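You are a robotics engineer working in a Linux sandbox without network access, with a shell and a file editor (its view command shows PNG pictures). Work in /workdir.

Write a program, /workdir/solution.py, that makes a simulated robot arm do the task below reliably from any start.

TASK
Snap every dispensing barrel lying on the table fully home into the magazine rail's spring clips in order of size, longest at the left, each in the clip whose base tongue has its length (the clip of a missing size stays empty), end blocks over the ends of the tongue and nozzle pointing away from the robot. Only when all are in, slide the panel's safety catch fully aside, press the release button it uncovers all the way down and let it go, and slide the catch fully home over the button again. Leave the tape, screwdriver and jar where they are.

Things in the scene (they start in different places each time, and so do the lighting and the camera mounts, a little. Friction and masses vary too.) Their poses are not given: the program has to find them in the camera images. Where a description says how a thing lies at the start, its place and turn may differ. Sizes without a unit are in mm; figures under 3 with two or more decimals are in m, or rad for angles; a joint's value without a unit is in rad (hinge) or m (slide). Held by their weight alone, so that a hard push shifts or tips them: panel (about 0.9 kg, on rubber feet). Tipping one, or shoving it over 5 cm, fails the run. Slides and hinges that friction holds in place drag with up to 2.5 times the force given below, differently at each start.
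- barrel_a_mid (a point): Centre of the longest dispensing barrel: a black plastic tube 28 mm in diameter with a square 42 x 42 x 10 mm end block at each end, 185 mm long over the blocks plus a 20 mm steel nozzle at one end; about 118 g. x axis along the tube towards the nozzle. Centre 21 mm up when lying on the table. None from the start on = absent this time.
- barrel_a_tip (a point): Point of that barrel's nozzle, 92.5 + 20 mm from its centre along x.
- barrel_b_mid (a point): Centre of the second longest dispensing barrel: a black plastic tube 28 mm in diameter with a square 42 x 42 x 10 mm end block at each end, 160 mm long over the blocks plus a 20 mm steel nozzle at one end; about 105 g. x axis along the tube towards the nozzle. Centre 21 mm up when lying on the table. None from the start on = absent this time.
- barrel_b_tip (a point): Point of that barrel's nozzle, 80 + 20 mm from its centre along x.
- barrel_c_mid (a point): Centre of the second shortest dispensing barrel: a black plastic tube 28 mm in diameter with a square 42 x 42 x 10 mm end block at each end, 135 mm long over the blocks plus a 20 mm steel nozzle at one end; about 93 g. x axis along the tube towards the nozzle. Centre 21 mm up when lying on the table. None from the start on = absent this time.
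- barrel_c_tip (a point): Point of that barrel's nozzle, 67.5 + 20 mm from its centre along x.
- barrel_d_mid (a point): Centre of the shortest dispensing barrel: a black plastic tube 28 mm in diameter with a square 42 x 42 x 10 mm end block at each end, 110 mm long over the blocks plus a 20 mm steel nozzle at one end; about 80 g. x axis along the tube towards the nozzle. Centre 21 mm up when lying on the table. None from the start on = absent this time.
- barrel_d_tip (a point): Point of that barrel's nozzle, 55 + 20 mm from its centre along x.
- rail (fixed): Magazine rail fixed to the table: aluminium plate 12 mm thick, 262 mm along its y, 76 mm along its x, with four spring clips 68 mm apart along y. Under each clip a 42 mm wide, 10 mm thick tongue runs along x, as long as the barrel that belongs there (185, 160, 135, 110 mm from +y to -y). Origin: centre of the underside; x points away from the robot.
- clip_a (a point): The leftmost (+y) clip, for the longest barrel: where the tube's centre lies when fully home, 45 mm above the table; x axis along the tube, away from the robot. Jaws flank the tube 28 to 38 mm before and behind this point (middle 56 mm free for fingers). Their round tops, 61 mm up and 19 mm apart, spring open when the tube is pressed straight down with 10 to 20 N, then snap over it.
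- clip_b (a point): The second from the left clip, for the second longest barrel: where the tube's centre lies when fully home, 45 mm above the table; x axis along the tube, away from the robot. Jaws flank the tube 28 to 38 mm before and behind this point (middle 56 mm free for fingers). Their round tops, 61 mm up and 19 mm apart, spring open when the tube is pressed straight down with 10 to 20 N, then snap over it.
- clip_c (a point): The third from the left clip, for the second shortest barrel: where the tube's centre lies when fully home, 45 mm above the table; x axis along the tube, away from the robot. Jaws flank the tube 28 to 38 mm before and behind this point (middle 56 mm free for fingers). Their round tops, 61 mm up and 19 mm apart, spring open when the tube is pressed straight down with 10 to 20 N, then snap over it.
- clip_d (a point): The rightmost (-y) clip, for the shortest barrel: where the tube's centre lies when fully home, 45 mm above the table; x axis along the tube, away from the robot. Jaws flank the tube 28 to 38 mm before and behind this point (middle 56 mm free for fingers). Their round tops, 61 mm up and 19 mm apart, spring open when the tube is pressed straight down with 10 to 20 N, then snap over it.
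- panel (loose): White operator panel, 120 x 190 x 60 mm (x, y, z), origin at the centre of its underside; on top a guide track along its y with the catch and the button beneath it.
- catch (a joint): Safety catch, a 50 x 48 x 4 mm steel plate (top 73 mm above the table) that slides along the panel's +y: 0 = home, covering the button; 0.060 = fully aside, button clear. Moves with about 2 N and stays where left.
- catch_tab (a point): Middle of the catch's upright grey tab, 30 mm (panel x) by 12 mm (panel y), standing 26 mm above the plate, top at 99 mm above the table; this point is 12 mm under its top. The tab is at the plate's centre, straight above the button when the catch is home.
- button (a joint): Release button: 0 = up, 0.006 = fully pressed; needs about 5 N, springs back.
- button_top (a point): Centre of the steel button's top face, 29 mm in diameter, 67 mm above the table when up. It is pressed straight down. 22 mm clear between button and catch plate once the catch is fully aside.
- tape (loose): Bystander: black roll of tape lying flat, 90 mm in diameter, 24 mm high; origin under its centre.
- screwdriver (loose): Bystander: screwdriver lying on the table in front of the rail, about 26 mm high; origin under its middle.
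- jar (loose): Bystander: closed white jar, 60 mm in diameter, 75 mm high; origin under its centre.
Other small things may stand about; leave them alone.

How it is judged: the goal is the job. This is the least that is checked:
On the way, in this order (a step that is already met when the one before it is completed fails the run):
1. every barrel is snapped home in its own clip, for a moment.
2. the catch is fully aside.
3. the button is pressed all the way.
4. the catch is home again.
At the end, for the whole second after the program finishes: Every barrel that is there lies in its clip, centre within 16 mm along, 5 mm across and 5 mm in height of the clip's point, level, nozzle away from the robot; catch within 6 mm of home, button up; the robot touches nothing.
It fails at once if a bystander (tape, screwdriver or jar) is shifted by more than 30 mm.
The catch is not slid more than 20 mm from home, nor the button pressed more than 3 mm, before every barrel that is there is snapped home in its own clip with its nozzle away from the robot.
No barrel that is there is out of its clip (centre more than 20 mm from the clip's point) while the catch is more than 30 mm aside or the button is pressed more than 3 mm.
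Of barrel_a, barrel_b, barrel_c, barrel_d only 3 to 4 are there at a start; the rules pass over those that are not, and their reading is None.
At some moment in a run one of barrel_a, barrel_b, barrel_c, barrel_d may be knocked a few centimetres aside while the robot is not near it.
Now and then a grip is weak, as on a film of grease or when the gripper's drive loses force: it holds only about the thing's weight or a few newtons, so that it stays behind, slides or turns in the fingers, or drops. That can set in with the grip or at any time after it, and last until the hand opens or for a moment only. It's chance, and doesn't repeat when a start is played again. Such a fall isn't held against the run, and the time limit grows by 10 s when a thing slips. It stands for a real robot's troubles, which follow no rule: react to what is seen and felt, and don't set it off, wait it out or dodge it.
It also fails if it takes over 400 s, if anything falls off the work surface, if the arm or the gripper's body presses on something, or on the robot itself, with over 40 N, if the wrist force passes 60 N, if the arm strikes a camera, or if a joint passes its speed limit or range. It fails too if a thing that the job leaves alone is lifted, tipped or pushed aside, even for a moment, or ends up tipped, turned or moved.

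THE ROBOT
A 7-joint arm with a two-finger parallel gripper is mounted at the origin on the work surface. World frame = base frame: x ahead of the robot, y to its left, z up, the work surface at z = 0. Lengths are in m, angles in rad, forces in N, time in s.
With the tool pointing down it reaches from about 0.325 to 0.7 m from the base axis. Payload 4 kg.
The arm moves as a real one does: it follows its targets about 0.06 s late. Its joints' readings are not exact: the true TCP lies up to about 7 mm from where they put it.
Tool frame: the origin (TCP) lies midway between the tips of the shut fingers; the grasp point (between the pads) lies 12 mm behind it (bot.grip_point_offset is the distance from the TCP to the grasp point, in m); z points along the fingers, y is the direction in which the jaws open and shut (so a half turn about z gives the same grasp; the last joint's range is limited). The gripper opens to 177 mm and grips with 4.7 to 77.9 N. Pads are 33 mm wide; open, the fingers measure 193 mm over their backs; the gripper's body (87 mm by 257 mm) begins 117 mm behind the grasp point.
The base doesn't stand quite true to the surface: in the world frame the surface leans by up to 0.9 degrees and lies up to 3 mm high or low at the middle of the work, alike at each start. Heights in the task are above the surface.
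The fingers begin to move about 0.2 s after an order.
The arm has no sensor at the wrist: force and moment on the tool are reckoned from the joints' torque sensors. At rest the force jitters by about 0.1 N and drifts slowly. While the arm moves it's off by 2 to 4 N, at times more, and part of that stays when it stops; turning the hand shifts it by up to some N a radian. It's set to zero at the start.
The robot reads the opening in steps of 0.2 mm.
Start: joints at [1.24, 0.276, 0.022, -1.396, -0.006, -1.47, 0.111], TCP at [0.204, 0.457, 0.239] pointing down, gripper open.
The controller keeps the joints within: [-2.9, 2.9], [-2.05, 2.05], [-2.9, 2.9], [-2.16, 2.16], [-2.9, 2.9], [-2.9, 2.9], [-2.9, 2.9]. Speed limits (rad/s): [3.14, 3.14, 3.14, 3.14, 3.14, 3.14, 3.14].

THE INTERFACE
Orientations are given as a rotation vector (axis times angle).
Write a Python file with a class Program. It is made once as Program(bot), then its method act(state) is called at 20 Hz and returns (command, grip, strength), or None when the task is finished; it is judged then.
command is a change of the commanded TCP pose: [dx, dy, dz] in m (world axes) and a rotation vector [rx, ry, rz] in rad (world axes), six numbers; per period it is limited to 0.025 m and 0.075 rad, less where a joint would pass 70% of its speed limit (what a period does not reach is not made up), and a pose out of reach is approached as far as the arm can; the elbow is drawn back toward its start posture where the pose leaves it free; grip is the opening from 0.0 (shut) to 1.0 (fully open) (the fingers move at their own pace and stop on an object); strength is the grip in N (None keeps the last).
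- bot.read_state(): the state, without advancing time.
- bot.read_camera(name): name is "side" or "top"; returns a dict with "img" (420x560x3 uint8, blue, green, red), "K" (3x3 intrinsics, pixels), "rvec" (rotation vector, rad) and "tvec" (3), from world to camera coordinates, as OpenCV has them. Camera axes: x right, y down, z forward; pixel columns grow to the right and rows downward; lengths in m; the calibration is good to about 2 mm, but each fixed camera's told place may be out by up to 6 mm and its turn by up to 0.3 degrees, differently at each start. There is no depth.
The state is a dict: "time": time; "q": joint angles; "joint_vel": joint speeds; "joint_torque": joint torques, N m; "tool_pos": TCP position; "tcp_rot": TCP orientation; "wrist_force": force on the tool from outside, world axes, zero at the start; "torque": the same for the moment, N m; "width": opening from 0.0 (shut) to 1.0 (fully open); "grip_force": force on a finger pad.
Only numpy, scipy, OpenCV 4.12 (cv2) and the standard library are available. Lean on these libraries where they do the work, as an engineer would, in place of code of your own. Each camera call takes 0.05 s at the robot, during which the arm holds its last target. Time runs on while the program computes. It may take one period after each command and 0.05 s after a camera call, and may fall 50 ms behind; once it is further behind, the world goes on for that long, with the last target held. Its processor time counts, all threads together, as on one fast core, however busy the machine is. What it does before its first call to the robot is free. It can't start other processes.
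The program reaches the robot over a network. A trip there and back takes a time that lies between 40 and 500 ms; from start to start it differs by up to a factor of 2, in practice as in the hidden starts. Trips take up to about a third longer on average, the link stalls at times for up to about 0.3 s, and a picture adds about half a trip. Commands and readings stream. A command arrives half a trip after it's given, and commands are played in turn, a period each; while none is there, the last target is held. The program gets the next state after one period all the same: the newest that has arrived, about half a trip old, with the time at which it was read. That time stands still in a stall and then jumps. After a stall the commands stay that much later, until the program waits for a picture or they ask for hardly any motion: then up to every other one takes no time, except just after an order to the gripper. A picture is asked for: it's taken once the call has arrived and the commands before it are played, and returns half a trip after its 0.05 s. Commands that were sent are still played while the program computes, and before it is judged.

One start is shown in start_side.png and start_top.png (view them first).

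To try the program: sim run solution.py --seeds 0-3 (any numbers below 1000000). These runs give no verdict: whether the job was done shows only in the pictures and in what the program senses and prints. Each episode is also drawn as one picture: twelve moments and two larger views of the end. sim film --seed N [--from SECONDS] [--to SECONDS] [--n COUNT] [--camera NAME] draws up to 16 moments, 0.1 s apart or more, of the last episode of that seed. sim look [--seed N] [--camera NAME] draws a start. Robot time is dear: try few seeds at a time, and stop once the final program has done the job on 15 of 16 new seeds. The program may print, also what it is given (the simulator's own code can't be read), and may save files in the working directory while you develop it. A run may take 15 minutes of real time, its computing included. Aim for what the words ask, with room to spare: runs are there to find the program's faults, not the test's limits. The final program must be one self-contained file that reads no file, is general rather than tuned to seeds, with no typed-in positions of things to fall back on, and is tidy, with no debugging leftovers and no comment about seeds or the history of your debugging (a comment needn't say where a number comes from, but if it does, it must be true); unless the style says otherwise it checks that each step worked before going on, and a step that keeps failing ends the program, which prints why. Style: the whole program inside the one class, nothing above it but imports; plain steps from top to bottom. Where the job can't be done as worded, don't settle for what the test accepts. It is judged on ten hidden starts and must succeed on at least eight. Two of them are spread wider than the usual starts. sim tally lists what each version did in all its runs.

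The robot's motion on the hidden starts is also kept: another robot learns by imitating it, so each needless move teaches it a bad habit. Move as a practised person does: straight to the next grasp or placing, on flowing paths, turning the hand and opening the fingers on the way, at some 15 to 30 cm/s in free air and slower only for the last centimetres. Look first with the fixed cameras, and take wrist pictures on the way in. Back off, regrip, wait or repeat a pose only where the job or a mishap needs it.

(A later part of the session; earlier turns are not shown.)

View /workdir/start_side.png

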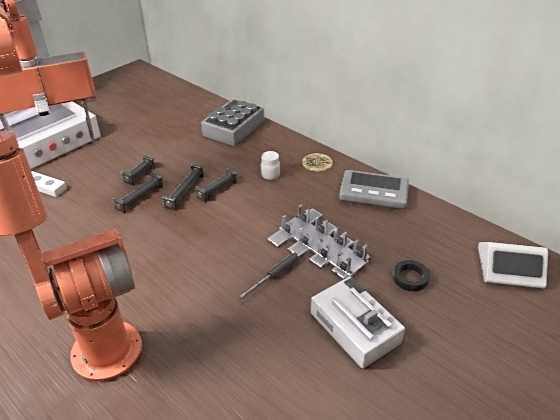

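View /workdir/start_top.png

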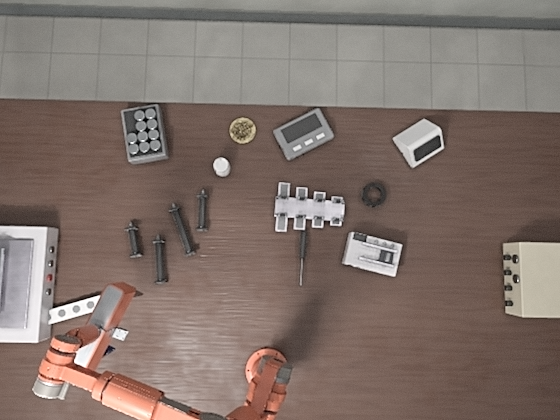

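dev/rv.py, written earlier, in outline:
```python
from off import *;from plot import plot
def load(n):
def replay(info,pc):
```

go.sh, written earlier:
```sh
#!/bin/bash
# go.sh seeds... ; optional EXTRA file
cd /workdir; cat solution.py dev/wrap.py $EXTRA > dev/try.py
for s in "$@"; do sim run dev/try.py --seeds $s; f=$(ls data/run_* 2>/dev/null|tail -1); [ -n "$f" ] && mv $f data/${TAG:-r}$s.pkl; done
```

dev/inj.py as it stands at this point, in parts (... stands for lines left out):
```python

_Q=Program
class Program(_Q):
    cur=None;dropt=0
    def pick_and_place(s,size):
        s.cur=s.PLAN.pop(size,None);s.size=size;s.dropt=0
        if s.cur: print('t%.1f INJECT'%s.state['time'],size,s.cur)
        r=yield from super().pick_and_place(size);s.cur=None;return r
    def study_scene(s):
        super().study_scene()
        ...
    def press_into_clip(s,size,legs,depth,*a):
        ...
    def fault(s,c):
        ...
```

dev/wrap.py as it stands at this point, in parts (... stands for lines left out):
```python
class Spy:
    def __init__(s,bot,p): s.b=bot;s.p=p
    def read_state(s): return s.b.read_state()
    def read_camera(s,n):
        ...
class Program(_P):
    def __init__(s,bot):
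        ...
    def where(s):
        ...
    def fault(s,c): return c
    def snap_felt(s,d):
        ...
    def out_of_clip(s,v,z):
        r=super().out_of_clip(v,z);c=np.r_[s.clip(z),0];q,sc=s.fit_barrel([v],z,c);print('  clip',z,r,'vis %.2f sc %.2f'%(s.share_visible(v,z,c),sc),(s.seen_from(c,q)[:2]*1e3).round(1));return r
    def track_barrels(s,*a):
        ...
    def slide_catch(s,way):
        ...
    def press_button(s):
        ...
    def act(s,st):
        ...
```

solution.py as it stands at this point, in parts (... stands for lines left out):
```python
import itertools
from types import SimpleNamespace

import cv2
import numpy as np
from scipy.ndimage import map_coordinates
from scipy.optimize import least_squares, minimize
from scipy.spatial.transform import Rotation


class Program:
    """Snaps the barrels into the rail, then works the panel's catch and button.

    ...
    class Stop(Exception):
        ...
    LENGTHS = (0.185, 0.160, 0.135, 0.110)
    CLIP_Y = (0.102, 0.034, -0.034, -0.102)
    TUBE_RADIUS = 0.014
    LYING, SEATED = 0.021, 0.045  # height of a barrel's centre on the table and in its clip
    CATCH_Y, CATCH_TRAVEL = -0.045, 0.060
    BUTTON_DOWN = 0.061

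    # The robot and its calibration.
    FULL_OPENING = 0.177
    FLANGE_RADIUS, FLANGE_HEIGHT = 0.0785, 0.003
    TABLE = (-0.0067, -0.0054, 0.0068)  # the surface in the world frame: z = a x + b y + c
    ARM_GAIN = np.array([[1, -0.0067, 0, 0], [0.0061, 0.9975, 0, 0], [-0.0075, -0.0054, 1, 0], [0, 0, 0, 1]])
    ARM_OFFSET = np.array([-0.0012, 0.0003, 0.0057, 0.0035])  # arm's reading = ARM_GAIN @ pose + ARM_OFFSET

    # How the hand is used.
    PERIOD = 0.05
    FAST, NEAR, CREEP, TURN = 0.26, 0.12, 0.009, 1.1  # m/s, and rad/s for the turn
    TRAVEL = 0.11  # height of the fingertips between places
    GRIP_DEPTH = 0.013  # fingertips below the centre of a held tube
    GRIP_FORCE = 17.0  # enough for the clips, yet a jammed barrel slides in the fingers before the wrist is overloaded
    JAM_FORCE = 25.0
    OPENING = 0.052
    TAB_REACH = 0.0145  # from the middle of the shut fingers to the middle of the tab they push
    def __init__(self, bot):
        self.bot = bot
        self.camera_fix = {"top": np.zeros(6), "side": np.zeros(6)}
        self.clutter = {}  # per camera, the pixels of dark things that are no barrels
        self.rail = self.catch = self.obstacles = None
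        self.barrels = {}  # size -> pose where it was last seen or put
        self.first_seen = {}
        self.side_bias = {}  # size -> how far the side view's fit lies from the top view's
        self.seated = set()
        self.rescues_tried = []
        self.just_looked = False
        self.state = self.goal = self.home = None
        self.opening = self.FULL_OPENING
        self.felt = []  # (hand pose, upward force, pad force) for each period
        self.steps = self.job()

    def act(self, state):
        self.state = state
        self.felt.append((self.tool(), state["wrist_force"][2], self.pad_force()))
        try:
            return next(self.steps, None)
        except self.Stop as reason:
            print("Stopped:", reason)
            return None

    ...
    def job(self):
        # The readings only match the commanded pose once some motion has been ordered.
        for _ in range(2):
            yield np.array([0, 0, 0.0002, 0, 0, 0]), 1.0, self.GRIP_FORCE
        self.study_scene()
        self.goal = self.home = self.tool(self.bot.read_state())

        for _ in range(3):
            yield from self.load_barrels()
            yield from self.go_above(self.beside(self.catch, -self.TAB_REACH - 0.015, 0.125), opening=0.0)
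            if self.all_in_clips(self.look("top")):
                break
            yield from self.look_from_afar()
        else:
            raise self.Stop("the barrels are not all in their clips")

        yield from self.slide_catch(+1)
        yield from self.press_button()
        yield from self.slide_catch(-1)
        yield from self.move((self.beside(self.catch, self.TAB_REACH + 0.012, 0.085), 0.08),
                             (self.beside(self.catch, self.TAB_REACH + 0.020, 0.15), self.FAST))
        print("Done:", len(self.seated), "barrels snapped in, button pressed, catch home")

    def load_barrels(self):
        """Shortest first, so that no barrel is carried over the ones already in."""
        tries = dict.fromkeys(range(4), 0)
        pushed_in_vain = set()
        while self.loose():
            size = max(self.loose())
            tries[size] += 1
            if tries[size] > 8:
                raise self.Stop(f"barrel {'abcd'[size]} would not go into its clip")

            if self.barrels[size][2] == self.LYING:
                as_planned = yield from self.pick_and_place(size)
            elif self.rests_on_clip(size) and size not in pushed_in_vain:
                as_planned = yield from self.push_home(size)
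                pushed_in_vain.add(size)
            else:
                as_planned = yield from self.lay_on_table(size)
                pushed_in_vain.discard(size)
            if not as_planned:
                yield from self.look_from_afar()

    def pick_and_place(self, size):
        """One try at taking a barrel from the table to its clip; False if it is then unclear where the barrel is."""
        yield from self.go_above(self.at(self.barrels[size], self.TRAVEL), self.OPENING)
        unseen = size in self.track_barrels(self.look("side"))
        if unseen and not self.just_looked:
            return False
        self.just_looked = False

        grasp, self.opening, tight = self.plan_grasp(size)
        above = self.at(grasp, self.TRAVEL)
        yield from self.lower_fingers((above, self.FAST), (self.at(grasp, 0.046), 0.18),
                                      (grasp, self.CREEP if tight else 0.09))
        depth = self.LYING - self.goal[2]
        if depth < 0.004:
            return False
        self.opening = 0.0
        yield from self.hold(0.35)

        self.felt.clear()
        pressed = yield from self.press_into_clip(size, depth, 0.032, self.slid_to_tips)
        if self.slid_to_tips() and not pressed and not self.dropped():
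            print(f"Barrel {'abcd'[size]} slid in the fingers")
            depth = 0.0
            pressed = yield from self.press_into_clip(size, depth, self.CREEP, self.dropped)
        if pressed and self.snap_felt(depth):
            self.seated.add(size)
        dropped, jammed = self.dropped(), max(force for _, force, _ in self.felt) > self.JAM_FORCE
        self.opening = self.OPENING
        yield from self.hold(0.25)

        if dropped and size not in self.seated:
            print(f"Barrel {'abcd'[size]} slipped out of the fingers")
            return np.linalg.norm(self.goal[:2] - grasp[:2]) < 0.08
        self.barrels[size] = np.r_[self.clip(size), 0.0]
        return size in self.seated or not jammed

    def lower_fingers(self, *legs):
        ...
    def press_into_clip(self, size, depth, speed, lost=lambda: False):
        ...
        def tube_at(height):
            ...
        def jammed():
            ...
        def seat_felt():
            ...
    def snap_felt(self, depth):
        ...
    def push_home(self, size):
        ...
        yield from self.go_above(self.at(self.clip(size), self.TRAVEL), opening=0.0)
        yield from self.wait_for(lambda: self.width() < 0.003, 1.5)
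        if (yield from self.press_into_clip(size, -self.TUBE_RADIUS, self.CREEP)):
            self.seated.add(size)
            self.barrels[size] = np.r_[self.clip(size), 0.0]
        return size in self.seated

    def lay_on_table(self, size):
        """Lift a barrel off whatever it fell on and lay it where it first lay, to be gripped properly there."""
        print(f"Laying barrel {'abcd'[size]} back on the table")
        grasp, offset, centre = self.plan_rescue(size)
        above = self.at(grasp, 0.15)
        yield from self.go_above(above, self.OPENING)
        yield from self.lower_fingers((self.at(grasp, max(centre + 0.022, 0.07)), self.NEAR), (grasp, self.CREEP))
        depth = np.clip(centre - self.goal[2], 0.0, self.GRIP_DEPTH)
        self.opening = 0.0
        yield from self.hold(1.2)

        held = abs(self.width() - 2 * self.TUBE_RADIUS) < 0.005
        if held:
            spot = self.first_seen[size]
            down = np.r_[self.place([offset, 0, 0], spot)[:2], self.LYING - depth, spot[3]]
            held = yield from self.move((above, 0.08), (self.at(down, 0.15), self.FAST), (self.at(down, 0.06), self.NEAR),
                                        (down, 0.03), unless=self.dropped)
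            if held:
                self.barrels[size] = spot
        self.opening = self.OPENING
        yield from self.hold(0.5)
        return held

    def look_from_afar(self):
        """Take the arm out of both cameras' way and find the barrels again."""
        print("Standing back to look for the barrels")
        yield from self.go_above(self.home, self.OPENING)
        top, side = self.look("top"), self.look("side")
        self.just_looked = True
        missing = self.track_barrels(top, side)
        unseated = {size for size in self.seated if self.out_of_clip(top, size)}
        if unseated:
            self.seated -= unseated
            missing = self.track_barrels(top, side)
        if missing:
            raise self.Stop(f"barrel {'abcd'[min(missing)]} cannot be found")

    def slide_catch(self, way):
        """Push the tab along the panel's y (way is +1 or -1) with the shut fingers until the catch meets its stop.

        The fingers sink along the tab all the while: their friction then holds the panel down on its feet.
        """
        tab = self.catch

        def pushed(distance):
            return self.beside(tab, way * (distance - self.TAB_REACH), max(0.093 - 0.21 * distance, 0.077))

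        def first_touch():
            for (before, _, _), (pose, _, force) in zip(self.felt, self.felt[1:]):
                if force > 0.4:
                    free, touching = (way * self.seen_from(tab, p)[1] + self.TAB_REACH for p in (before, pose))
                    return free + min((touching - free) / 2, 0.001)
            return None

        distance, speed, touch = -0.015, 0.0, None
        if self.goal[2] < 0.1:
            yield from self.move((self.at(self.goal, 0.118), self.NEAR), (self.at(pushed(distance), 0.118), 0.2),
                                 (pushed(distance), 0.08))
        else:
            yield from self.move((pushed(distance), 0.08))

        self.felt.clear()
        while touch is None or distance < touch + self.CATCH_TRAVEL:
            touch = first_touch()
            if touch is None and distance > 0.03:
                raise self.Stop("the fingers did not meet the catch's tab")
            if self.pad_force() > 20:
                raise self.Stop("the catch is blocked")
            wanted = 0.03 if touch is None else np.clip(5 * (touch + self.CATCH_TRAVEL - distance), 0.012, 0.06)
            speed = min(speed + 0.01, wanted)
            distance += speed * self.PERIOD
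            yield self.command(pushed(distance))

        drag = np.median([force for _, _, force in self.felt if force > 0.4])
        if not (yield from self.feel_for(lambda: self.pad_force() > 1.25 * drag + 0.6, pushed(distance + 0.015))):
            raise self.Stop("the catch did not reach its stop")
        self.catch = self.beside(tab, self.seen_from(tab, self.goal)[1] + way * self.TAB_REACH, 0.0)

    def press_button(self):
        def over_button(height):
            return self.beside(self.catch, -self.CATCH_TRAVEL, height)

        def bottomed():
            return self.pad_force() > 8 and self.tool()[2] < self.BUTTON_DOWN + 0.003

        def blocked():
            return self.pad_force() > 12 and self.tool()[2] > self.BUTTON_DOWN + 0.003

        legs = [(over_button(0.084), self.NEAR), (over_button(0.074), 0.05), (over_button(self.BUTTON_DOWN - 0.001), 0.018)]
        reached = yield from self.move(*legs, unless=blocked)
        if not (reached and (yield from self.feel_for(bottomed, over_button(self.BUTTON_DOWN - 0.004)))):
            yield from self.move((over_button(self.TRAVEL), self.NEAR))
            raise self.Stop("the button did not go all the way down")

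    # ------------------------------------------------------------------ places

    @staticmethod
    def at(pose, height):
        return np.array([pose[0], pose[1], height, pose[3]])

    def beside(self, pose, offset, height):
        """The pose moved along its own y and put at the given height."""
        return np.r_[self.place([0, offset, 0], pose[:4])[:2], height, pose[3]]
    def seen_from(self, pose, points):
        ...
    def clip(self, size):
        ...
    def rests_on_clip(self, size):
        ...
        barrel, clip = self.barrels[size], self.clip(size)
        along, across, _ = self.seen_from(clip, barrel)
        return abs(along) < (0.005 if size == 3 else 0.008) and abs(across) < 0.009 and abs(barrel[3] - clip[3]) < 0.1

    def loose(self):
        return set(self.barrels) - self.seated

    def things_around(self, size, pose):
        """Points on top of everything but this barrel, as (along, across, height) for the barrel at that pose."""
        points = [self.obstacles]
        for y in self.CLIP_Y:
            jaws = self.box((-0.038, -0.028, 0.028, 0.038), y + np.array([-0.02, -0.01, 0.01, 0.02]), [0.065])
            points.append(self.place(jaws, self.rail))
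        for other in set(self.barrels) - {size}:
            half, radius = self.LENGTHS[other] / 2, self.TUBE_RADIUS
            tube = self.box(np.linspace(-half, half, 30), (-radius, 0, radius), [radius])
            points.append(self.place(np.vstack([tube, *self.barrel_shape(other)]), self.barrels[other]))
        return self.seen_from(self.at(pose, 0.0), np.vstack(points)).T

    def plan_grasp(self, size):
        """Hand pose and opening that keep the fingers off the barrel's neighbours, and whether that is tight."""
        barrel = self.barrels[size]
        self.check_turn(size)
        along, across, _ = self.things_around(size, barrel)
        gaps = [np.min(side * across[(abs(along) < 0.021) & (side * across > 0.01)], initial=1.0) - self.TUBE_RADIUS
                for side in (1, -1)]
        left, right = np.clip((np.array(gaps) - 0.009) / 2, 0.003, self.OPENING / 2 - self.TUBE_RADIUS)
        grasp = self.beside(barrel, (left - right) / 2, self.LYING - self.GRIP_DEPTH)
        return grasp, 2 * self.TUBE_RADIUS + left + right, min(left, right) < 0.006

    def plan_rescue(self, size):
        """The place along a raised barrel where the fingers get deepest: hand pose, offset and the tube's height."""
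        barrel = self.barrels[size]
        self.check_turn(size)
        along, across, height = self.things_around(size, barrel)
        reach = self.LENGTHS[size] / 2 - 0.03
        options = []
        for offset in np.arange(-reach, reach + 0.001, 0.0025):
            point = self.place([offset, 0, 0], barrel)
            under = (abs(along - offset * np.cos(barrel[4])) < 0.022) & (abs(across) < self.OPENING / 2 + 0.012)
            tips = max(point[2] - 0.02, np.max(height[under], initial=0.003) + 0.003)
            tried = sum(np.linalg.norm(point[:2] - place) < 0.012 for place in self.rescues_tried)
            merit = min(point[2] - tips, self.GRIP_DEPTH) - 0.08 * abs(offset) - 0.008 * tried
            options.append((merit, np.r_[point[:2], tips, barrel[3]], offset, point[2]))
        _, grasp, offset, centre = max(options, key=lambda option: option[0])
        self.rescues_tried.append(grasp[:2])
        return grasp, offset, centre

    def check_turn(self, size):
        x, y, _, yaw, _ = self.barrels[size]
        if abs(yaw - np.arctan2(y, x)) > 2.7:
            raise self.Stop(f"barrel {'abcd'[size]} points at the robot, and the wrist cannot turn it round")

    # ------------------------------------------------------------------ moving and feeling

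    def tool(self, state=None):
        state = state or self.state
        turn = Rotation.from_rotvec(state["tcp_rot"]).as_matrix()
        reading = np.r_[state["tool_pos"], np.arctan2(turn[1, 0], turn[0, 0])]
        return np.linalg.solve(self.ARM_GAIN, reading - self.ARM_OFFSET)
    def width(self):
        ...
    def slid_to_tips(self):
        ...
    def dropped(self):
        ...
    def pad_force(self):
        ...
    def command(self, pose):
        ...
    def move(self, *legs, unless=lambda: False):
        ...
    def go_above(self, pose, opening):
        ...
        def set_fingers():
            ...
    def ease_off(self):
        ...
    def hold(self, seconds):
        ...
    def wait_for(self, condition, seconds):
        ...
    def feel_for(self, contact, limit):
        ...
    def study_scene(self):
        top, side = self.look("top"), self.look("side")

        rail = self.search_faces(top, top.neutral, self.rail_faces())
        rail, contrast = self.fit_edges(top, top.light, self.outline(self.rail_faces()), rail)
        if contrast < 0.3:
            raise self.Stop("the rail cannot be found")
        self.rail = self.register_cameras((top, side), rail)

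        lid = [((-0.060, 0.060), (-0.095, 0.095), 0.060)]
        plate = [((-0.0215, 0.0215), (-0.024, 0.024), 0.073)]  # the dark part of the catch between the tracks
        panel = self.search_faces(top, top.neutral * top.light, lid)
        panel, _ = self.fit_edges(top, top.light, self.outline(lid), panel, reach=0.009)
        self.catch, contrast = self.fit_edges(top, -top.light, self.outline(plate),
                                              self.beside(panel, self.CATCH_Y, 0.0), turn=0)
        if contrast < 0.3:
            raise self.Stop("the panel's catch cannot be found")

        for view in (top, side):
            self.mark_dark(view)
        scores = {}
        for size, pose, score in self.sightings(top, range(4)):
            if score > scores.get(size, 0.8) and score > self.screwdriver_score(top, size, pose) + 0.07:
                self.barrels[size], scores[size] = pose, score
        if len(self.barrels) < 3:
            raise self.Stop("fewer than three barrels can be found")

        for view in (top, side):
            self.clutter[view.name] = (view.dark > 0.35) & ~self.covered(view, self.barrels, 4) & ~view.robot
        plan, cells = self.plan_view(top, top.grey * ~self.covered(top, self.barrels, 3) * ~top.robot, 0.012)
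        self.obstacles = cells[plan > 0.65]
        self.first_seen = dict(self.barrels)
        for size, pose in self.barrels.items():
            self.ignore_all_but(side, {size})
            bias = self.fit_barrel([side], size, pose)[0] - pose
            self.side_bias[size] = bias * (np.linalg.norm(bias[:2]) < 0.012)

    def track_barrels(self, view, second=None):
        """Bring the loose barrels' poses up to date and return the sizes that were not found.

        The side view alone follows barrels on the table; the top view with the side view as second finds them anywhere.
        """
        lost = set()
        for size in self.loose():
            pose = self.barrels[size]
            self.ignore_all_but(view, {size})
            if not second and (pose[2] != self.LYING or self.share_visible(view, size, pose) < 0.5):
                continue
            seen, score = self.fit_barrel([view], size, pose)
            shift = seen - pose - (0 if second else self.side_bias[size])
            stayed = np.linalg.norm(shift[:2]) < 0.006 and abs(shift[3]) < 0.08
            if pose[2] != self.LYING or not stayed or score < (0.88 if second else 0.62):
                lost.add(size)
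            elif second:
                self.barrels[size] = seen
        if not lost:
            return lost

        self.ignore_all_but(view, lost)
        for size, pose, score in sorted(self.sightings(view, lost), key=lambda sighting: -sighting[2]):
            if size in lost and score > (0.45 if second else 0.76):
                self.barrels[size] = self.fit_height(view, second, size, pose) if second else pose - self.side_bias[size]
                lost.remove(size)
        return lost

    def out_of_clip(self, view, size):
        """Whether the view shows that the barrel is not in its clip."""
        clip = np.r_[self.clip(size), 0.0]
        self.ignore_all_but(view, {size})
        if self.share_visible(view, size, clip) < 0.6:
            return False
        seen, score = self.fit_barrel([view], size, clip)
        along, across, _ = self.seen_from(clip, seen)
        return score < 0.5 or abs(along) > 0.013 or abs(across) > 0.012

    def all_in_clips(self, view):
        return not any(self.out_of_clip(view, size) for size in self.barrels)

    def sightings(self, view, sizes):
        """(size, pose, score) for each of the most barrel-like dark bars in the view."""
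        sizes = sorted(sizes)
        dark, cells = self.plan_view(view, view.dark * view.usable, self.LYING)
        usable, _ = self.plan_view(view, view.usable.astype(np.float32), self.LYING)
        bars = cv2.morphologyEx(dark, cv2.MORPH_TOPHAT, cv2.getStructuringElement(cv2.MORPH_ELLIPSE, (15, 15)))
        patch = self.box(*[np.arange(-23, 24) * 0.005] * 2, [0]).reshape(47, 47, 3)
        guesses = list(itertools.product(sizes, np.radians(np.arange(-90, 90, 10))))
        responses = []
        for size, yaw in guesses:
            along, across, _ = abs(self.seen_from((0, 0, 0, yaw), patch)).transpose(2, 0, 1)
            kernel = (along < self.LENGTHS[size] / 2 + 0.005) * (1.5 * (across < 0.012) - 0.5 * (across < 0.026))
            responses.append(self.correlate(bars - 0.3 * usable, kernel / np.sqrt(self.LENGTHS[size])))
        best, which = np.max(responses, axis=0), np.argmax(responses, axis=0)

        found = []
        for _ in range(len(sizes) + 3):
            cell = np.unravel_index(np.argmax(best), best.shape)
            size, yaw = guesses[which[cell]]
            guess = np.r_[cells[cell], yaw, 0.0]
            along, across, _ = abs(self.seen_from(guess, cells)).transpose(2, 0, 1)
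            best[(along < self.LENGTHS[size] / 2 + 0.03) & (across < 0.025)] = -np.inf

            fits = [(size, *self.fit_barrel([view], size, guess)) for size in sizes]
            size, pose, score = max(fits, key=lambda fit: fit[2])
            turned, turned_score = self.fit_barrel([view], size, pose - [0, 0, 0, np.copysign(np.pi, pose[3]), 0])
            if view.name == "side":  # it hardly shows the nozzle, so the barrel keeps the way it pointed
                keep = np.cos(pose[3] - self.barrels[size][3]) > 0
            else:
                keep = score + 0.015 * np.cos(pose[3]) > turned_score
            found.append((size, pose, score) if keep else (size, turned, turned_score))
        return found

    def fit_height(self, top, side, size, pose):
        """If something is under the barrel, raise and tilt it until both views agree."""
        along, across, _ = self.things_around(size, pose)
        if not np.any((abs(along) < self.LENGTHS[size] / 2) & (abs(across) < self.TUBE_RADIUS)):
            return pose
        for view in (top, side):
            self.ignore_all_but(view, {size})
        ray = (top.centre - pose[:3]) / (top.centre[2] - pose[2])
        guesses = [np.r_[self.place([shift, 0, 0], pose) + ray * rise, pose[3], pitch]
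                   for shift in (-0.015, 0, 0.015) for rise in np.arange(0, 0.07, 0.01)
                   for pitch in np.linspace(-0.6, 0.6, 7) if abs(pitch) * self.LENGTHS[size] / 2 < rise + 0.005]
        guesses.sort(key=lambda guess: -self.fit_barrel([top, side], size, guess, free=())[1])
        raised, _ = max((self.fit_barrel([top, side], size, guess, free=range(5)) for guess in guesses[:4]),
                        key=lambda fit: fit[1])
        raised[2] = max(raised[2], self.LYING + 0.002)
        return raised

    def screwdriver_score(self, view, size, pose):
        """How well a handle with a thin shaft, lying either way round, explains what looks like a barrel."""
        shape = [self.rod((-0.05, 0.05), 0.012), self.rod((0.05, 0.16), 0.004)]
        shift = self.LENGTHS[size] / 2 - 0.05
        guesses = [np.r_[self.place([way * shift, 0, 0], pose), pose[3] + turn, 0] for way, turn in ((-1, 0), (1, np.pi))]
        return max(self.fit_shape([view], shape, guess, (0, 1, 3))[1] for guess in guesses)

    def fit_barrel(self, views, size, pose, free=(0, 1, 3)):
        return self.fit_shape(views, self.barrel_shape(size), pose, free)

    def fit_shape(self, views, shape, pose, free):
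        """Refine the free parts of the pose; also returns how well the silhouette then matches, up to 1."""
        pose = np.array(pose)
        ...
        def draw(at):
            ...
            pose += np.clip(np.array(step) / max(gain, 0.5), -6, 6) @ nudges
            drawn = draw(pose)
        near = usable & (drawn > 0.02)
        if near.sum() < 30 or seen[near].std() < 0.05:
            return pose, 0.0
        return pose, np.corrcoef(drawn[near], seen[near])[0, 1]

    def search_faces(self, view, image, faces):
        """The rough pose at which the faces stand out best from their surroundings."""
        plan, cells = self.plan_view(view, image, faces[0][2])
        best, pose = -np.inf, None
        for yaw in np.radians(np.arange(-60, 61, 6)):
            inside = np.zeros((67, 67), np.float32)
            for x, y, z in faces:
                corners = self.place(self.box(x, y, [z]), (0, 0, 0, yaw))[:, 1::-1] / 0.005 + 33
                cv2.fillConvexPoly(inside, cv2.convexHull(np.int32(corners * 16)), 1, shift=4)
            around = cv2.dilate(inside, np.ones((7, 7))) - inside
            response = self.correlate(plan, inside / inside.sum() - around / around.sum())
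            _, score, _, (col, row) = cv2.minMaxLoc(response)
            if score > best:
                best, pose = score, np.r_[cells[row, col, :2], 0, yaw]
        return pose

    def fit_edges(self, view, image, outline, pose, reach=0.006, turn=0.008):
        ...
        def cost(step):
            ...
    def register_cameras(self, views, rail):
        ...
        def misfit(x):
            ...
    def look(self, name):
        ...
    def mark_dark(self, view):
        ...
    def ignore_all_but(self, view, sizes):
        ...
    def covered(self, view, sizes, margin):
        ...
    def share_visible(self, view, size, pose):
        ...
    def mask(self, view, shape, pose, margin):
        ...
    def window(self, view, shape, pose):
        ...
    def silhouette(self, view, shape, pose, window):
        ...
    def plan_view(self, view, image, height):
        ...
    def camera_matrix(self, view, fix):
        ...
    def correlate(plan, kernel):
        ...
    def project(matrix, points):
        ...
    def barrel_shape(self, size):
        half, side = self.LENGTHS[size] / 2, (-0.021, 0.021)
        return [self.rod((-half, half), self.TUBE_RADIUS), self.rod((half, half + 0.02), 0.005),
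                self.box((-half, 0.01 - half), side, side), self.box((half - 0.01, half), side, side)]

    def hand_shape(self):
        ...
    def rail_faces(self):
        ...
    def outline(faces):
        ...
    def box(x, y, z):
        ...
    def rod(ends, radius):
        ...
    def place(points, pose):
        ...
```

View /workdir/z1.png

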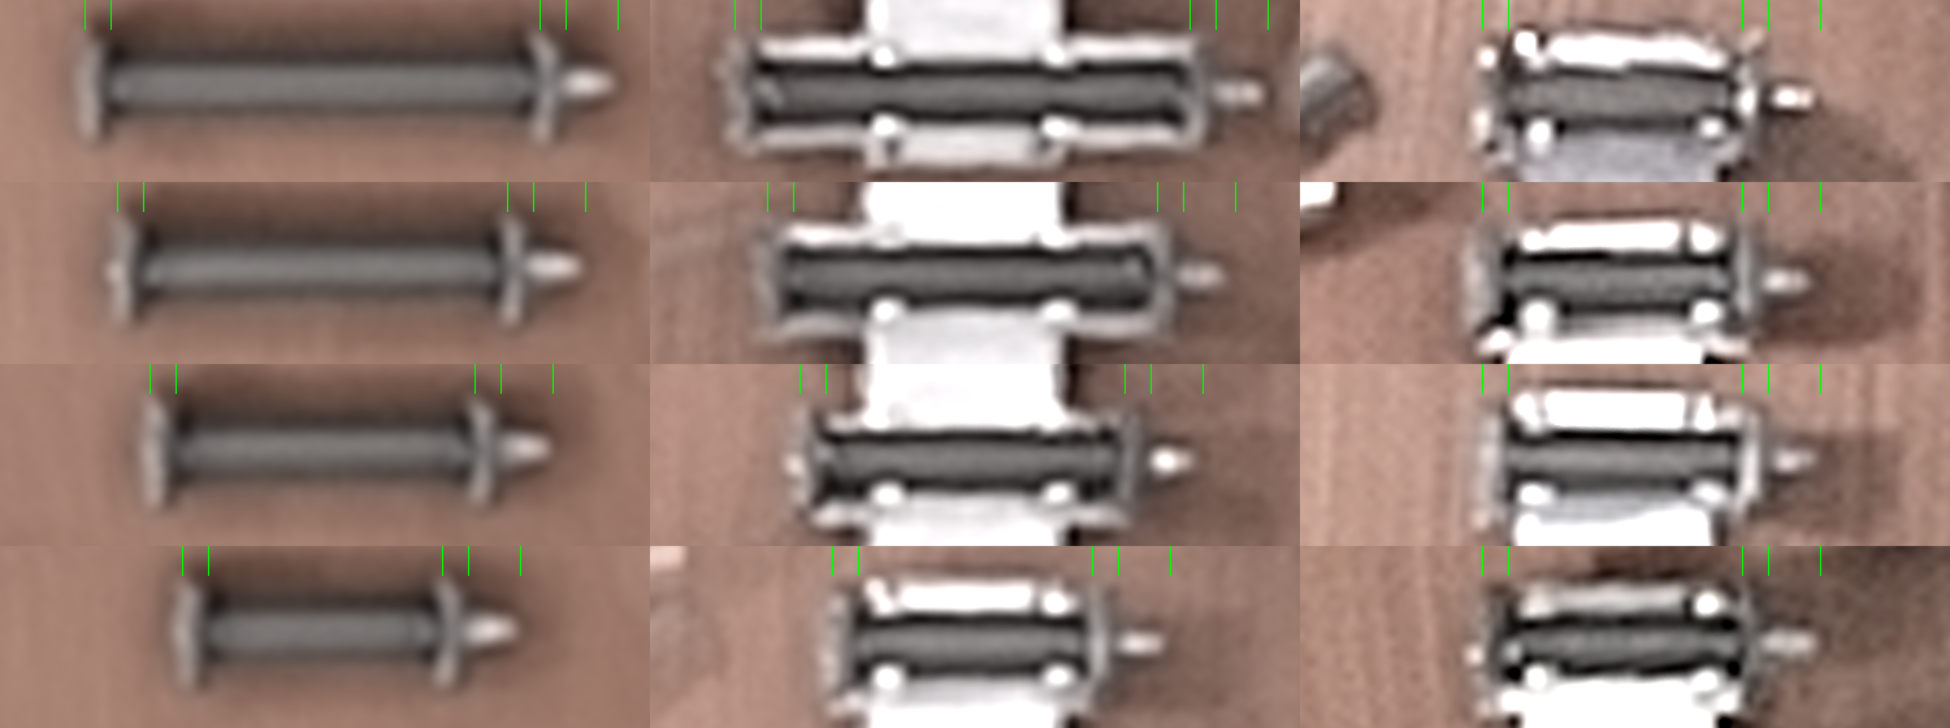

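```bash
cd /workdir; cat > dev/s.py <<'E'
from rv import *
D=[]
for i in range(24):
    d=pickle.load(open(f'data/s{i}.pkl','rb'));p=Program(Bot(d));p.study_scene();D.append((p,p.look('top')))
for r,l in((.005,.02),(.007,.02),(.008,.02),(.009,.02),(.010,.02),(.008,.024)):
    E=[]
    for p,T in D:
        for z,q in p.barrels.items():
            h=p.LENGTHS[z]/2;sh=p.barrel_shape(z);sh[1]=p.rod((h,h+l),r);f,s=p.fit_shape([T],sh,q,(0,1,3));s2=p.fit_shape([T],sh,f+[0,0,0,np.pi,0],(0,1,3))[1]
            x=np.arange(-.008,.0081,.0005);pr=0
            for e in(h-.005,.005-h):
                X,Y=np.meshgrid(x+e,np.arange(-.018,.0181,.002));pr=pr+cv2.remap(T.light,p.project(T.matrix,p.place(np.dstack([X,Y,0*X]),p.at(f,.042))).astype('f4'),None,cv2.INTER_CUBIC).mean(0)
            E.append((x[np.argmax(pr)]*1e3,s,s-s2))
    print(r,l,np.median(E,0),np.std(E,0),np.min(E,0))
E
python3 dev/s.py
```

```text
0.005 0.02 [-3.     0.959  0.039] [2.926 0.013 0.009] [-8.     0.922  0.021]
0.007 0.02 [-2.5    0.963  0.052] [2.64  0.011 0.012] [-8.     0.92   0.026]
0.008 0.02 [-2.     0.964  0.056] [2.366 0.011 0.013] [-8.    0.92  0.03]
0.009 0.02 [-2.     0.964  0.058] [1.503 0.011 0.014] [-8.     0.917  0.034]
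0.01 0.02 [-1.5    0.963  0.061] [1.434 0.012 0.014] [-8.     0.909  0.036]
0.008 0.024 [-1.5    0.961  0.064] [1.406 0.012 0.016] [-8.     0.907  0.033]
```

```bash
cd /workdir; python3 - <<'E'
s=open('solution.py').read()
def R(a,b):
    global s
    assert s.count(a)==1,a
    s=s.replace(a,b)
def B(a,b,new):
    global s
    i=s.index(a);j=s.index(b,i);s=s[:i]+new+s[j:]
R('''        return [self.rod((-half, half), self.TUBE_RADIUS), self.rod((half, half + 0.02), 0.005),
''','''        nozzle = self.rod((half, half + 0.024), 0.008)  # being bright, it looks a little larger than it is
        return [self.rod((-half, half), self.TUBE_RADIUS), nozzle,
''')
B("        for _ in range(3):\n            yield from self.load","        yield from self.slide_catch(+1)",'''        above_catch = self.beside(self.catch, -self.TAB_REACH - 0.015, 0.125)
        yield from self.load_barrels()
        yield from self.go_above(above_catch, opening=0.0)
        top = self.look("top")
        if any(self.out_of_clip(top, size) for size in self.barrels):
            yield from self.look_from_afar()
            yield from self.load_barrels()
            yield from self.go_above(above_catch, opening=0.0)

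''')
B("    def all_in_clips","    def sightings","")
R("        self.just_looked = False\n        self.state","        self.state")
R("        self.just_looked = True\n","")
R('''        if unseen and not self.just_looked:
            return False
        self.just_looked = False
''','''        if unseen and not just_looked:
            return False
''')
R("def pick_and_place(self, size):","def pick_and_place(self, size, just_looked):")
R("self.pick_and_place(size)","self.pick_and_place(size, just_looked=not as_planned)")
R("        pushed_in_vain = set()\n","        pushed_in_vain = set()\n        as_planned = True\n")
open('solution.py','w').write(s)
E
sed -i 's/def pick_and_place(s,size):/def pick_and_place(s,size,**k):/; s/super().pick_and_place(size)/super().pick_and_place(size,**k)/' dev/inj.py
cat > dev/i_btn.py <<'E'

_Q=Program
class Program(_Q):
    def load_barrels(s):
        s.barrels={};return;yield
    def press_button(s):
        for dx in(.004,-.004,.007,-.007):
            def P(h): return np.r_[s.place([dx,-.06,h],s.catch),s.catch[3]]
            yield from s.move((P(.083),.1));s.felt.clear()
            yield from s.move((P(.063),.008),unless=lambda:s.pad_force()>.3)
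            print(dx,'first touch z %.1f'%(s.tool()[2]*1e3),s.pad_force())
            yield from s.move((P(.083),.1))
E
EXTRA=dev/i_btn.py TAG=btn dev/go.sh 2 13
```

```text
seed 2: ran (29.72 s, 0.47 s of it while the program computed)
  peaks (forces smoothed over 0.04 s; joint_speed as a share of its limit): {'wrist_N': 12.57, 'joint_speed': 0.31}
  printed:
    t8.7 catch touch -2.2 drag 3.2 stop 54.8 end 57.2 F 4.6
    0.004 first touch z 67.2 1.3423099770443514
    -0.004 first touch z 67.3 1.342712630139431
    0.007 first touch z 67.2 1.3860206717799883
    -0.007 first touch z 73.2 0.322389650748498
    t27.4 catch touch 3.1 drag 3.1 stop 62.9 end 66.3 F 5.0
    Done: 0 barrels snapped in, button pressed, catch home
seed 2 drawn, picture: /workdir/pics/film_48_2.png
1 run
seed 13: ran (28.12 s, 0.98 s of it while the program computed)
  peaks (forces smoothed over 0.04 s; joint_speed as a share of its limit): {'wrist_N': 10.69, 'joint_speed': 0.4}
  printed:
    t8.2 catch touch 0.8 drag 1.9 stop 55.4 end 58.6 F 4.0
    0.004 first touch z 67.4 1.4824177327170673
    -0.004 first touch z 67.7 1.3440249166160356
    0.007 first touch z 67.6 1.4009734068531543
    -0.007 first touch z 73.5 1.9103873751873834
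    t25.9 catch touch 3.6 drag 1.9 stop 63.5 end 63.3 F 3.4
    Done: 0 barrels snapped in, button pressed, catch home
seed 13 drawn, picture: /workdir/pics/film_49_13.png
1 run
```

```bash
cd /workdir; python3 - <<'E'
s=open('solution.py').read()
def B(a,b,new):
    global s
    i=s.index(a);j=s.index(b,i);s=s[:i]+new+s[j:]
B("    def press_button(","    # ------------------------------------------------------------------ places",'''    def press_button(self):
        """Press the button until its stop is felt; the next motion lets it go."""
        def bottomed():
            return self.pad_force() > 8 and self.tool()[2] < self.BUTTON_DOWN + 0.003

        def blocked():
            return self.pad_force() > 6 and self.tool()[2] > self.BUTTON_DOWN + 0.005

        for sideways in (0.0015, 0.005, -0.002):  # the middle between the tracks first
            button = np.r_[self.place([sideways, -self.CATCH_TRAVEL, 0], self.catch), self.catch[3]]
            legs = [(self.at(button, 0.084), self.NEAR), (self.at(button, 0.076), 0.05),
                    (self.at(button, self.BUTTON_DOWN - 0.001), 0.018)]
            if (yield from self.move(*legs, unless=blocked)):
                if (yield from self.feel_for(bottomed, self.at(button, self.BUTTON_DOWN - 0.004))):
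                    return
            yield from self.ease_off()
            yield from self.move((self.at(button, 0.084), self.NEAR))
        raise self.Stop("the button would not go all the way down")

''')
open('solution.py','w').write(s)
E
mk(){ cat dev/inj.py > dev/i_$1.py; echo "    PLAN=$2;KNOCK=$3" >> dev/i_$1.py; }
mk a "{3:('drop',.3,1),2:('drop',.06,1),1:('weak',),0:('drop',.03,1)}" "{}"
EXTRA=dev/i_a.py TAG=a dev/go.sh 5 22
```

```text
seed 5: ran (69.73 s, 0.8 s of it while the program computed)
  peaks (forces smoothed over 0.04 s; joint_speed as a share of its limit): {'wrist_N': 34.08, 'joint_speed': 0.22}
  printed:
    t0.0 INJECT 3 ('drop', 0.3, 1)
    Barrel d slid in the fingers
    Barrel d slipped out of the fingers
    Standing back to look for the barrels
    t10.1 moved 3 [ 0.608  0.156  0.021 -0.232  0.   ] [0.602 0.108 0.021 0.208 0.   ]
    t13.1 moved 3 [0.602 0.108 0.021 0.208 0.   ] [0.606 0.109 0.021 0.366 0.   ]
    t18.9 snap True peak 8.6 low -2.4 seat 44.2 F [2.  1.4 8.2]
    t19.1 INJECT 2 ('drop', 0.06, 1)
    Barrel c slid in the fingers
    t27.5 snap True peak 7.4 low -3.5 seat 47.5 F [-2.5  5.8 19.3]
    t27.8 INJECT 1 ('weak',)
    t35.4 snap True peak 7.4 low -4.5 seat 44.5 F [1.5 4.  6.1]
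    t35.7 INJECT 0 ('drop', 0.03, 1)
    Standing back to look for the barrels
    t47.4 moved 0 [ 0.566  0.024  0.045 -0.067  0.   ] [ 0.562  0.023  0.045 -0.019 -0.082]
      clip 1 False vis 0.86 sc 0.88 [ 1.  -1.3]
      clip 2 False vis 0.85 sc 0.91 [ 3.2 -0.5]
      clip 3 False vis 0.87 sc 0.89 [-0.9  0.1]
    Pressing barrel a home with the fingertips
      clip 0 False vis 0.89 sc 0.85 [-6.4 -2.9]
      clip 1 False vis 0.86 sc 0.87 [ 0.1 -1.7]
      clip 2 False vis 0.85 sc 0.91 [ 2.3 -0.4]
      clip 3 False vis 0.87 sc 0.88 [-1.8  0.1]
    t61.7 catch touch 0.5 drag 1.9 stop 57.0 end 60.0 F 3.4
      button z 61.3 F 8.4
    t67.5 catch touch 3.6 drag 1.9 stop 63.4 end 63.4 F 3.1
    Done: 4 barrels snapped in, button pressed, catch home
seed 5 drawn, picture: /workdir/pics/film_50_5.png
1 run
seed 22: ran (13.71 s, 0.97 s of it while the program computed)
  peaks (forces smoothed over 0.04 s; joint_speed as a share of its limit): {'wrist_N': 3.38, 'joint_speed': 0.18}
  printed:
    t0.0 INJECT 3 ('drop', 0.3, 1)
    Barrel d slipped out of the fingers
    Standing back to look for the barrels
    t11.1 moved 1 [ 0.603  0.094  0.021 -0.041  0.   ] [ 0.604  0.101  0.021 -0.047  0.   ]
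    t11.1 moved 3 [0.575 0.191 0.021 0.303 0.   ] [ 0.636  0.092  0.027 -2.952  0.222]
    Laying barrel d back on the table
    Stopped: barrel d points at the robot, and the wrist cannot turn it round
seed 22 drawn, picture: /workdir/pics/film_51_22.png
1 run
```

```bash
cd /workdir; cat > dev/t.py <<'E'
from rv import *
log,pics,info=load(sys.argv[1]);tops=[i for i in range(2,len(pics)-1) if pics[i]['name']=='top' and pics[i+1]['name']=='side'];o=[]
for i in tops[:3]:
    (p,T),(_,S)=replay(info,pics[i]),replay(info,pics[i+1]);print(p.track_barrels(T,S),p.barrels);c=p.barrels[max(p.loose())][:3]
    for v,k in((T,i),(S,i+1)):
        u,w=p.project(v.matrix,c).astype(int);o.append(np.vstack([panel(p,v,pics[k]['shot']['img'],c,S=5,r=40),cv2.resize(pics[k]['shot']['img'][w-30:w+30,u-40:u+40],None,fx=5,fy=5,interpolation=2)]))
cv2.imwrite('z2.png',np.hstack(o))
E
python3 dev/t.py a22
```

View /workdir/z2.png

```text
set() {0: array([0.405, 0.34 , 0.021, 0.047, 0.   ]), 1: array([ 0.604,  0.101,  0.021, -0.047,  0.   ]), 2: array([ 0.383,  0.225,  0.021, -0.089,  0.   ]), 3: array([ 0.636,  0.092,  0.027, -2.952,  0.222])}
```

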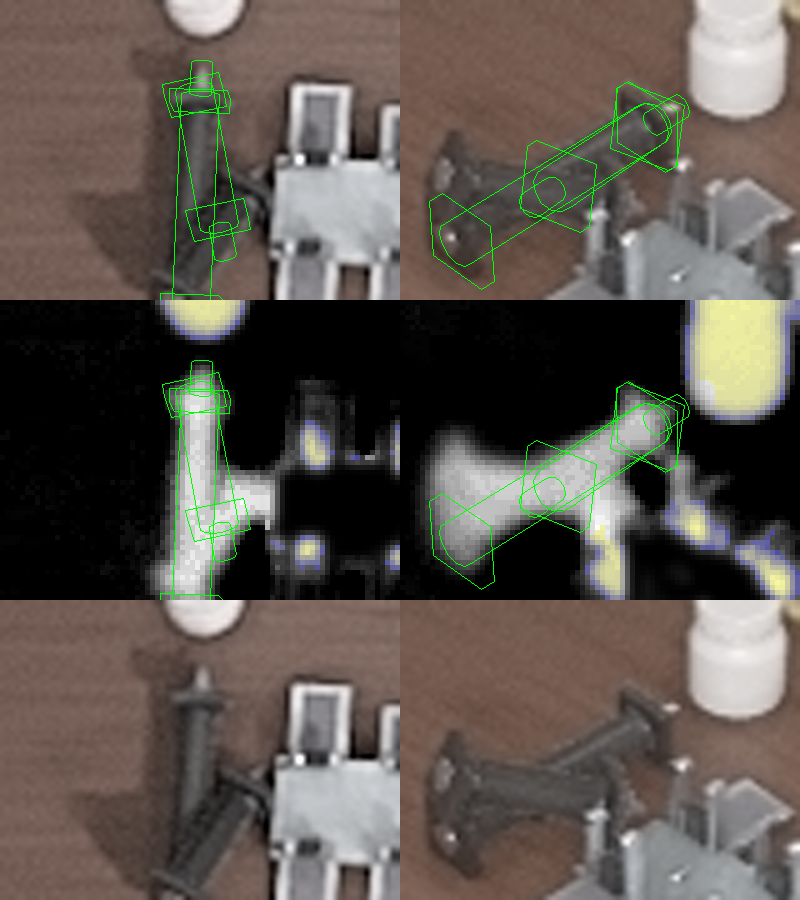

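```bash
cd /workdir; python3 - <<'E'
s=open('solution.py').read()
def R(a,b,n=1):
    global s
    assert s.count(a)==n,a
    s=s.replace(a,b)
def B(a,b,new):
    global s
    i=s.index(a);j=s.index(b,i);s=s[:i]+new+s[j:]
R("import least_squares, minimize","import differential_evolution, least_squares, minimize")
B("    def track_barrels(","    def out_of_clip(",'''    def follow_barrels(self, side):
        """Follow the barrels on the table in the side view, should one have been knocked; returns those not seen."""
        lost = set()
        for size in self.loose():
            pose = self.barrels[size]
            self.ignore_all_but(side, {size})
            if pose[2] == self.LYING and self.share_visible(side, size, pose) > 0.5:
                seen, score = self.fit_barrel(side, size, pose)
                shift = seen - pose - self.side_bias[size]
                if score < 0.62 or np.linalg.norm(shift[:2]) > 0.006 or abs(shift[3]) > 0.08:
                    lost.add(size)
        if lost:
            self.ignore_all_but(side, lost)
            for size, pose, score in sorted(self.sightings(side, lost), key=lambda sighting: -sighting[2]):
                if size in lost and score > 0.76:
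                    self.barrels[size] = pose - self.side_bias[size]
                    lost.remove(size)
        return lost

    def find_barrels(self, top, side):
        """Find the loose barrels wherever they are, the plainest first, so that each helps to tell the rest."""
        lost = self.loose()
        while lost:
            for view in (top, side):
                self.ignore_all_but(view, lost)
            sightings = self.sightings(top, lost)
            size, pose, score = max(sightings, key=lambda sighting: sighting[2])
            if score < 0.8:
                size, pose, score = sightings[0]
            along, across, _ = self.things_around(lost, pose)
            if score < 0.8 or np.any((abs(along) < self.LENGTHS[size] / 2) & (abs(across) < self.TUBE_RADIUS)):
                pose = self.fit_raised((top, side), size, pose)
            self.barrels[size] = pose
            lost.remove(size)

''')
B("    def fit_height(","    def screwdriver_score(",'''    def fit_raised(self, views, size, near):
        """The pose, with height and pitch, in which the barrel covers the most dark and the least else in both views."""
        shape = self.barrel_shape(size)
        reach = self.LENGTHS[size] / 2 + 0.03
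        region = [self.box((-reach, reach), (-reach, reach), (0, 0.1))]
        windows = [self.window(view, region, (near[0], near[1], 0, 0)) for view in views]
        worth = [((2 * view.dark - 1) * view.usable)[window] for view, window in zip(views, windows)]

        def cost(pose):
            underground = max(self.LYING + abs(np.sin(pose[4])) * (self.LENGTHS[size] / 2 - 0.01) - pose[2], 0)
            return 5000 * underground - sum(np.sum(self.silhouette(view, shape, pose, window) * gain)
                                            for view, window, gain in zip(views, windows, worth))

        bounds = [(near[0] - 0.05, near[0] + 0.05), (near[1] - 0.05, near[1] + 0.05), (self.LYING + 0.002, 0.095),
                  (-1.6, 1.6), (-0.8, 0.8)]
        fit = differential_evolution(cost, bounds, popsize=10, maxiter=45, tol=0.005, polish=False, seed=0)
        if fit.fun > -30:
            raise self.Stop(f"barrel {'abcd'[size]} cannot be found")
        return fit.x

''')
B("    def fit_barrel(self, views","    def search_faces(",'''    def fit_barrel(self, view, size, pose):
        return self.fit_shape(view, self.barrel_shape(size), pose)

    def fit_shape(self, view, shape, pose):
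        """Refine the pose's x, y and yaw; also returns how well the silhouette then matches, up to 1."""
        pose = np.array(pose)
        window = self.window(view, shape, pose)
        seen, usable = view.dark[window], view.usable[window]
        nudges = np.diag([0.001, 0.001, 0, 0.015, 0])[[0, 1, 3]]
        drawn = self.silhouette(view, shape, pose, window)
        for _ in range(5):
            near = usable & (drawn > 0.02)
            changes = [self.silhouette(view, shape, pose + nudge, window) - drawn for nudge in nudges]
            columns = np.dstack(changes + [drawn, np.ones_like(drawn)])
            *step, gain, _ = np.linalg.lstsq(columns[near], seen[near], rcond=None)[0]
            pose += np.clip(np.array(step) / max(gain, 0.5), -6, 6) @ nudges
            drawn = self.silhouette(view, shape, pose, window)
        near = usable & (drawn > 0.02)
        if near.sum() < 30 or seen[near].std() < 0.05:
            return pose, 0.0
        return pose, np.corrcoef(drawn[near], seen[near])[0, 1]

''')
s=s.replace("fit_barrel([view],","fit_barrel(view,").replace("fit_barrel([side],","fit_barrel(side,").replace("fit_shape([view], shape, guess, (0, 1, 3))","fit_shape(view, shape, guess)")
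R("size in self.track_barrels(self.look","size in self.follow_barrels(self.look")
B("        missing = self.track_barrels(top, side)\n        unseated","    def slide_catch(",'''        self.find_barrels(top, side)
        unseated = {size for size in self.seated if self.out_of_clip(top, size)}
        if unseated:
            self.seated -= unseated
            self.find_barrels(top, side)

''')
R("def things_around(self, size, pose):","def things_around(self, sizes, pose):")
R("everything but this barrel, as (along, across, height) for the barrel at that pose","everything but these barrels, as (along, across, height) for a barrel at the pose")
R("for other in set(self.barrels) - {size}:","for other in set(self.barrels) - sizes:")
R("self.things_around(size, barrel)","self.things_around({size}, barrel)",2)
R("        self.check_turn(size)\n","",2)
B("    def check_turn(","    # ------------------------------------------------------------------ moving",'''    def points_back(self, size):
        """Whether the nozzle points so nearly at the robot that the wrist cannot line up with it."""
        x, y, _, yaw, _ = self.barrels[size]
        return abs(yaw - np.arctan2(y, x)) > self.WRIST_RANGE

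''')
R("    FULL_OPENING = 0.177\n","    FULL_OPENING = 0.177\n    WRIST_RANGE = 2.6  # how far the hand may turn from the arm's own direction\n")
B("        while self.loose():","            tries[size] += 1",'''        while self.loose():
            size = max(self.loose(), key=lambda size: (self.barrels[size][2], size))  # a fallen one on top goes first
''')
R("if self.barrels[size][2] == self.LYING:\n                as_planned","if self.barrels[size][2] == self.LYING and not self.points_back(size):\n                as_planned")
R('''                as_planned = yield from self.lay_on_table(size)
                pushed_in_vain.discard(size)
''','''                yield from self.lay_on_table(size)
                pushed_in_vain.discard(size)
                as_planned = False
''')
B("    def lay_on_table(","    def look_from_afar(",'''    def lay_on_table(self, size):
        """Take a barrel that fell on something, or points back, to where it first lay, to be gripped properly there."""
        print(f"Laying barrel {'abcd'[size]} back on the table")
        grasp, offset, centre = self.plan_rescue(size)
        spot = self.first_seen[size].copy()
        spot[3] = hand_yaw = np.arcsin(np.sin(spot[3]))
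        if self.points_back(size):
            grasp[3] -= np.copysign(np.pi, grasp[3])
            hand_yaw = np.arctan2(spot[1], spot[0]) + self.WRIST_RANGE
            spot[3] = hand_yaw - np.pi

        above = self.at(grasp, 0.15)
        yield from self.go_above(above, self.OPENING)
        yield from self.lower_fingers((self.at(grasp, max(centre + 0.022, 0.07)), self.NEAR), (grasp, self.CREEP))
        depth = np.clip(centre - self.goal[2], 0.0, self.GRIP_DEPTH)
        self.opening = 0.0
        yield from self.hold(1.2)

        if abs(self.width() - 2 * self.TUBE_RADIUS) < 0.005:
            down = np.r_[self.place([offset, 0, 0], spot)[:2], self.LYING + 0.002 - depth, hand_yaw]
            yield from self.move((above, 0.08), (self.at(down, 0.15), self.FAST), (self.at(down, 0.06), self.NEAR),
                                 (down, 0.03), unless=self.dropped)
        self.opening = self.OPENING
        yield from self.hold(0.5)

''')
R("tips = max(point[2] - 0.02, np.max(height[under], initial=0.003) + 0.003)","tips = max(point[2] - 0.02, np.max(height[under], initial=0.005) + 0.003)")
open('solution.py','w').write(s)
w=open('dev/wrap.py').read()
i=w.index("    def track_barrels");j=w.index("    def slide_catch")
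w=w[:i]+''.join('''    def %s(s,*a):
        old=dict(s.barrels);r=super().%s(*a)
        for z in old:
            if abs(old[z]-s.barrels[z])[:3].max()>.002: print('t%%.1f moved'%%s.state['time'],z,old[z].round(3),s.barrels[z].round(3))
        if r: print('t%%.1f lost'%%s.state['time'],r)
        return r
'''%(n,n) for n in('follow_barrels','find_barrels'))+w[j:]
w=w.replace("fit_barrel([v],","fit_barrel(v,")
open('dev/wrap.py','w').write(w)
E
cat > dev/t.py <<'E'
from rv import *
o=[]
for n in sys.argv[1:]:
  log,pics,info=load(n);tops=[i for i in range(2,len(pics)-1) if pics[i]['name']=='top' and pics[i+1]['name']=='side']
  if 'obst' not in info:
    q=Program(Bot({'top':pics[0]['shot'],'side':pics[1]['shot'],'st':pics[0]['st']}));q.study_scene();info['obst']=q.obstacles
  for i in tops[:2 if n=='b3' else 4]:
    (p,T),(_,S)=replay(info,pics[i]),replay(info,pics[i+1]);t=time.time();p.find_barrels(T,S);z=max(p.loose(),key=lambda z:(p.barrels[z][2],z));c=p.barrels[z][:3];print(n,z,p.barrels[z],round(time.time()-t,1))
    o.append(np.vstack([panel(p,v,pics[k]['shot']['img'],c,S=4,r=44)[:272] for v,k in((T,i),(S,i+1))]))
o+=[o[0]*0]*(-len(o)%5)
cv2.imwrite('z2.png',np.vstack([np.hstack(o[i:i+5]) for i in range(0,len(o),5)]))
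E
python3 dev/t.py a22 b3 b8 a5
```

View /workdir/z2.png

```text
a22 3 [ 0.572  0.089  0.042 -0.18  -0.487] 4.5
b3 3 [0.499 0.095 0.021 0.084 0.   ] 0.8
b3 1 [ 0.601 -0.083  0.032  0.079 -0.155] 1.4
Traceback (most recent call last):
  File "/workdir/dev/t.py", line 8, in <module>
    (p,T),(_,S)=replay(info,pics[i]),replay(info,pics[i+1]);t=time.time();p.find_barrels(T,S);z=max(p.loose(),key=lambda z:(p.barrels[z][2],z));c=p.barrels[z][:3];print(n,z,p.barrels[z],round(time.time()-t,1))
                                                                          ~~~~~~~~~~~~~~^^^^^
  File "/workdir/solution.py", line 515, in find_barrels
    pose = self.fit_raised((top, side), size, pose)
  File "/workdir/solution.py", line 579, in fit_raised
    raise self.Stop(f"barrel {'abcd'[size]} cannot be found")
solution.Program.Stop: barrel d cannot be found
```

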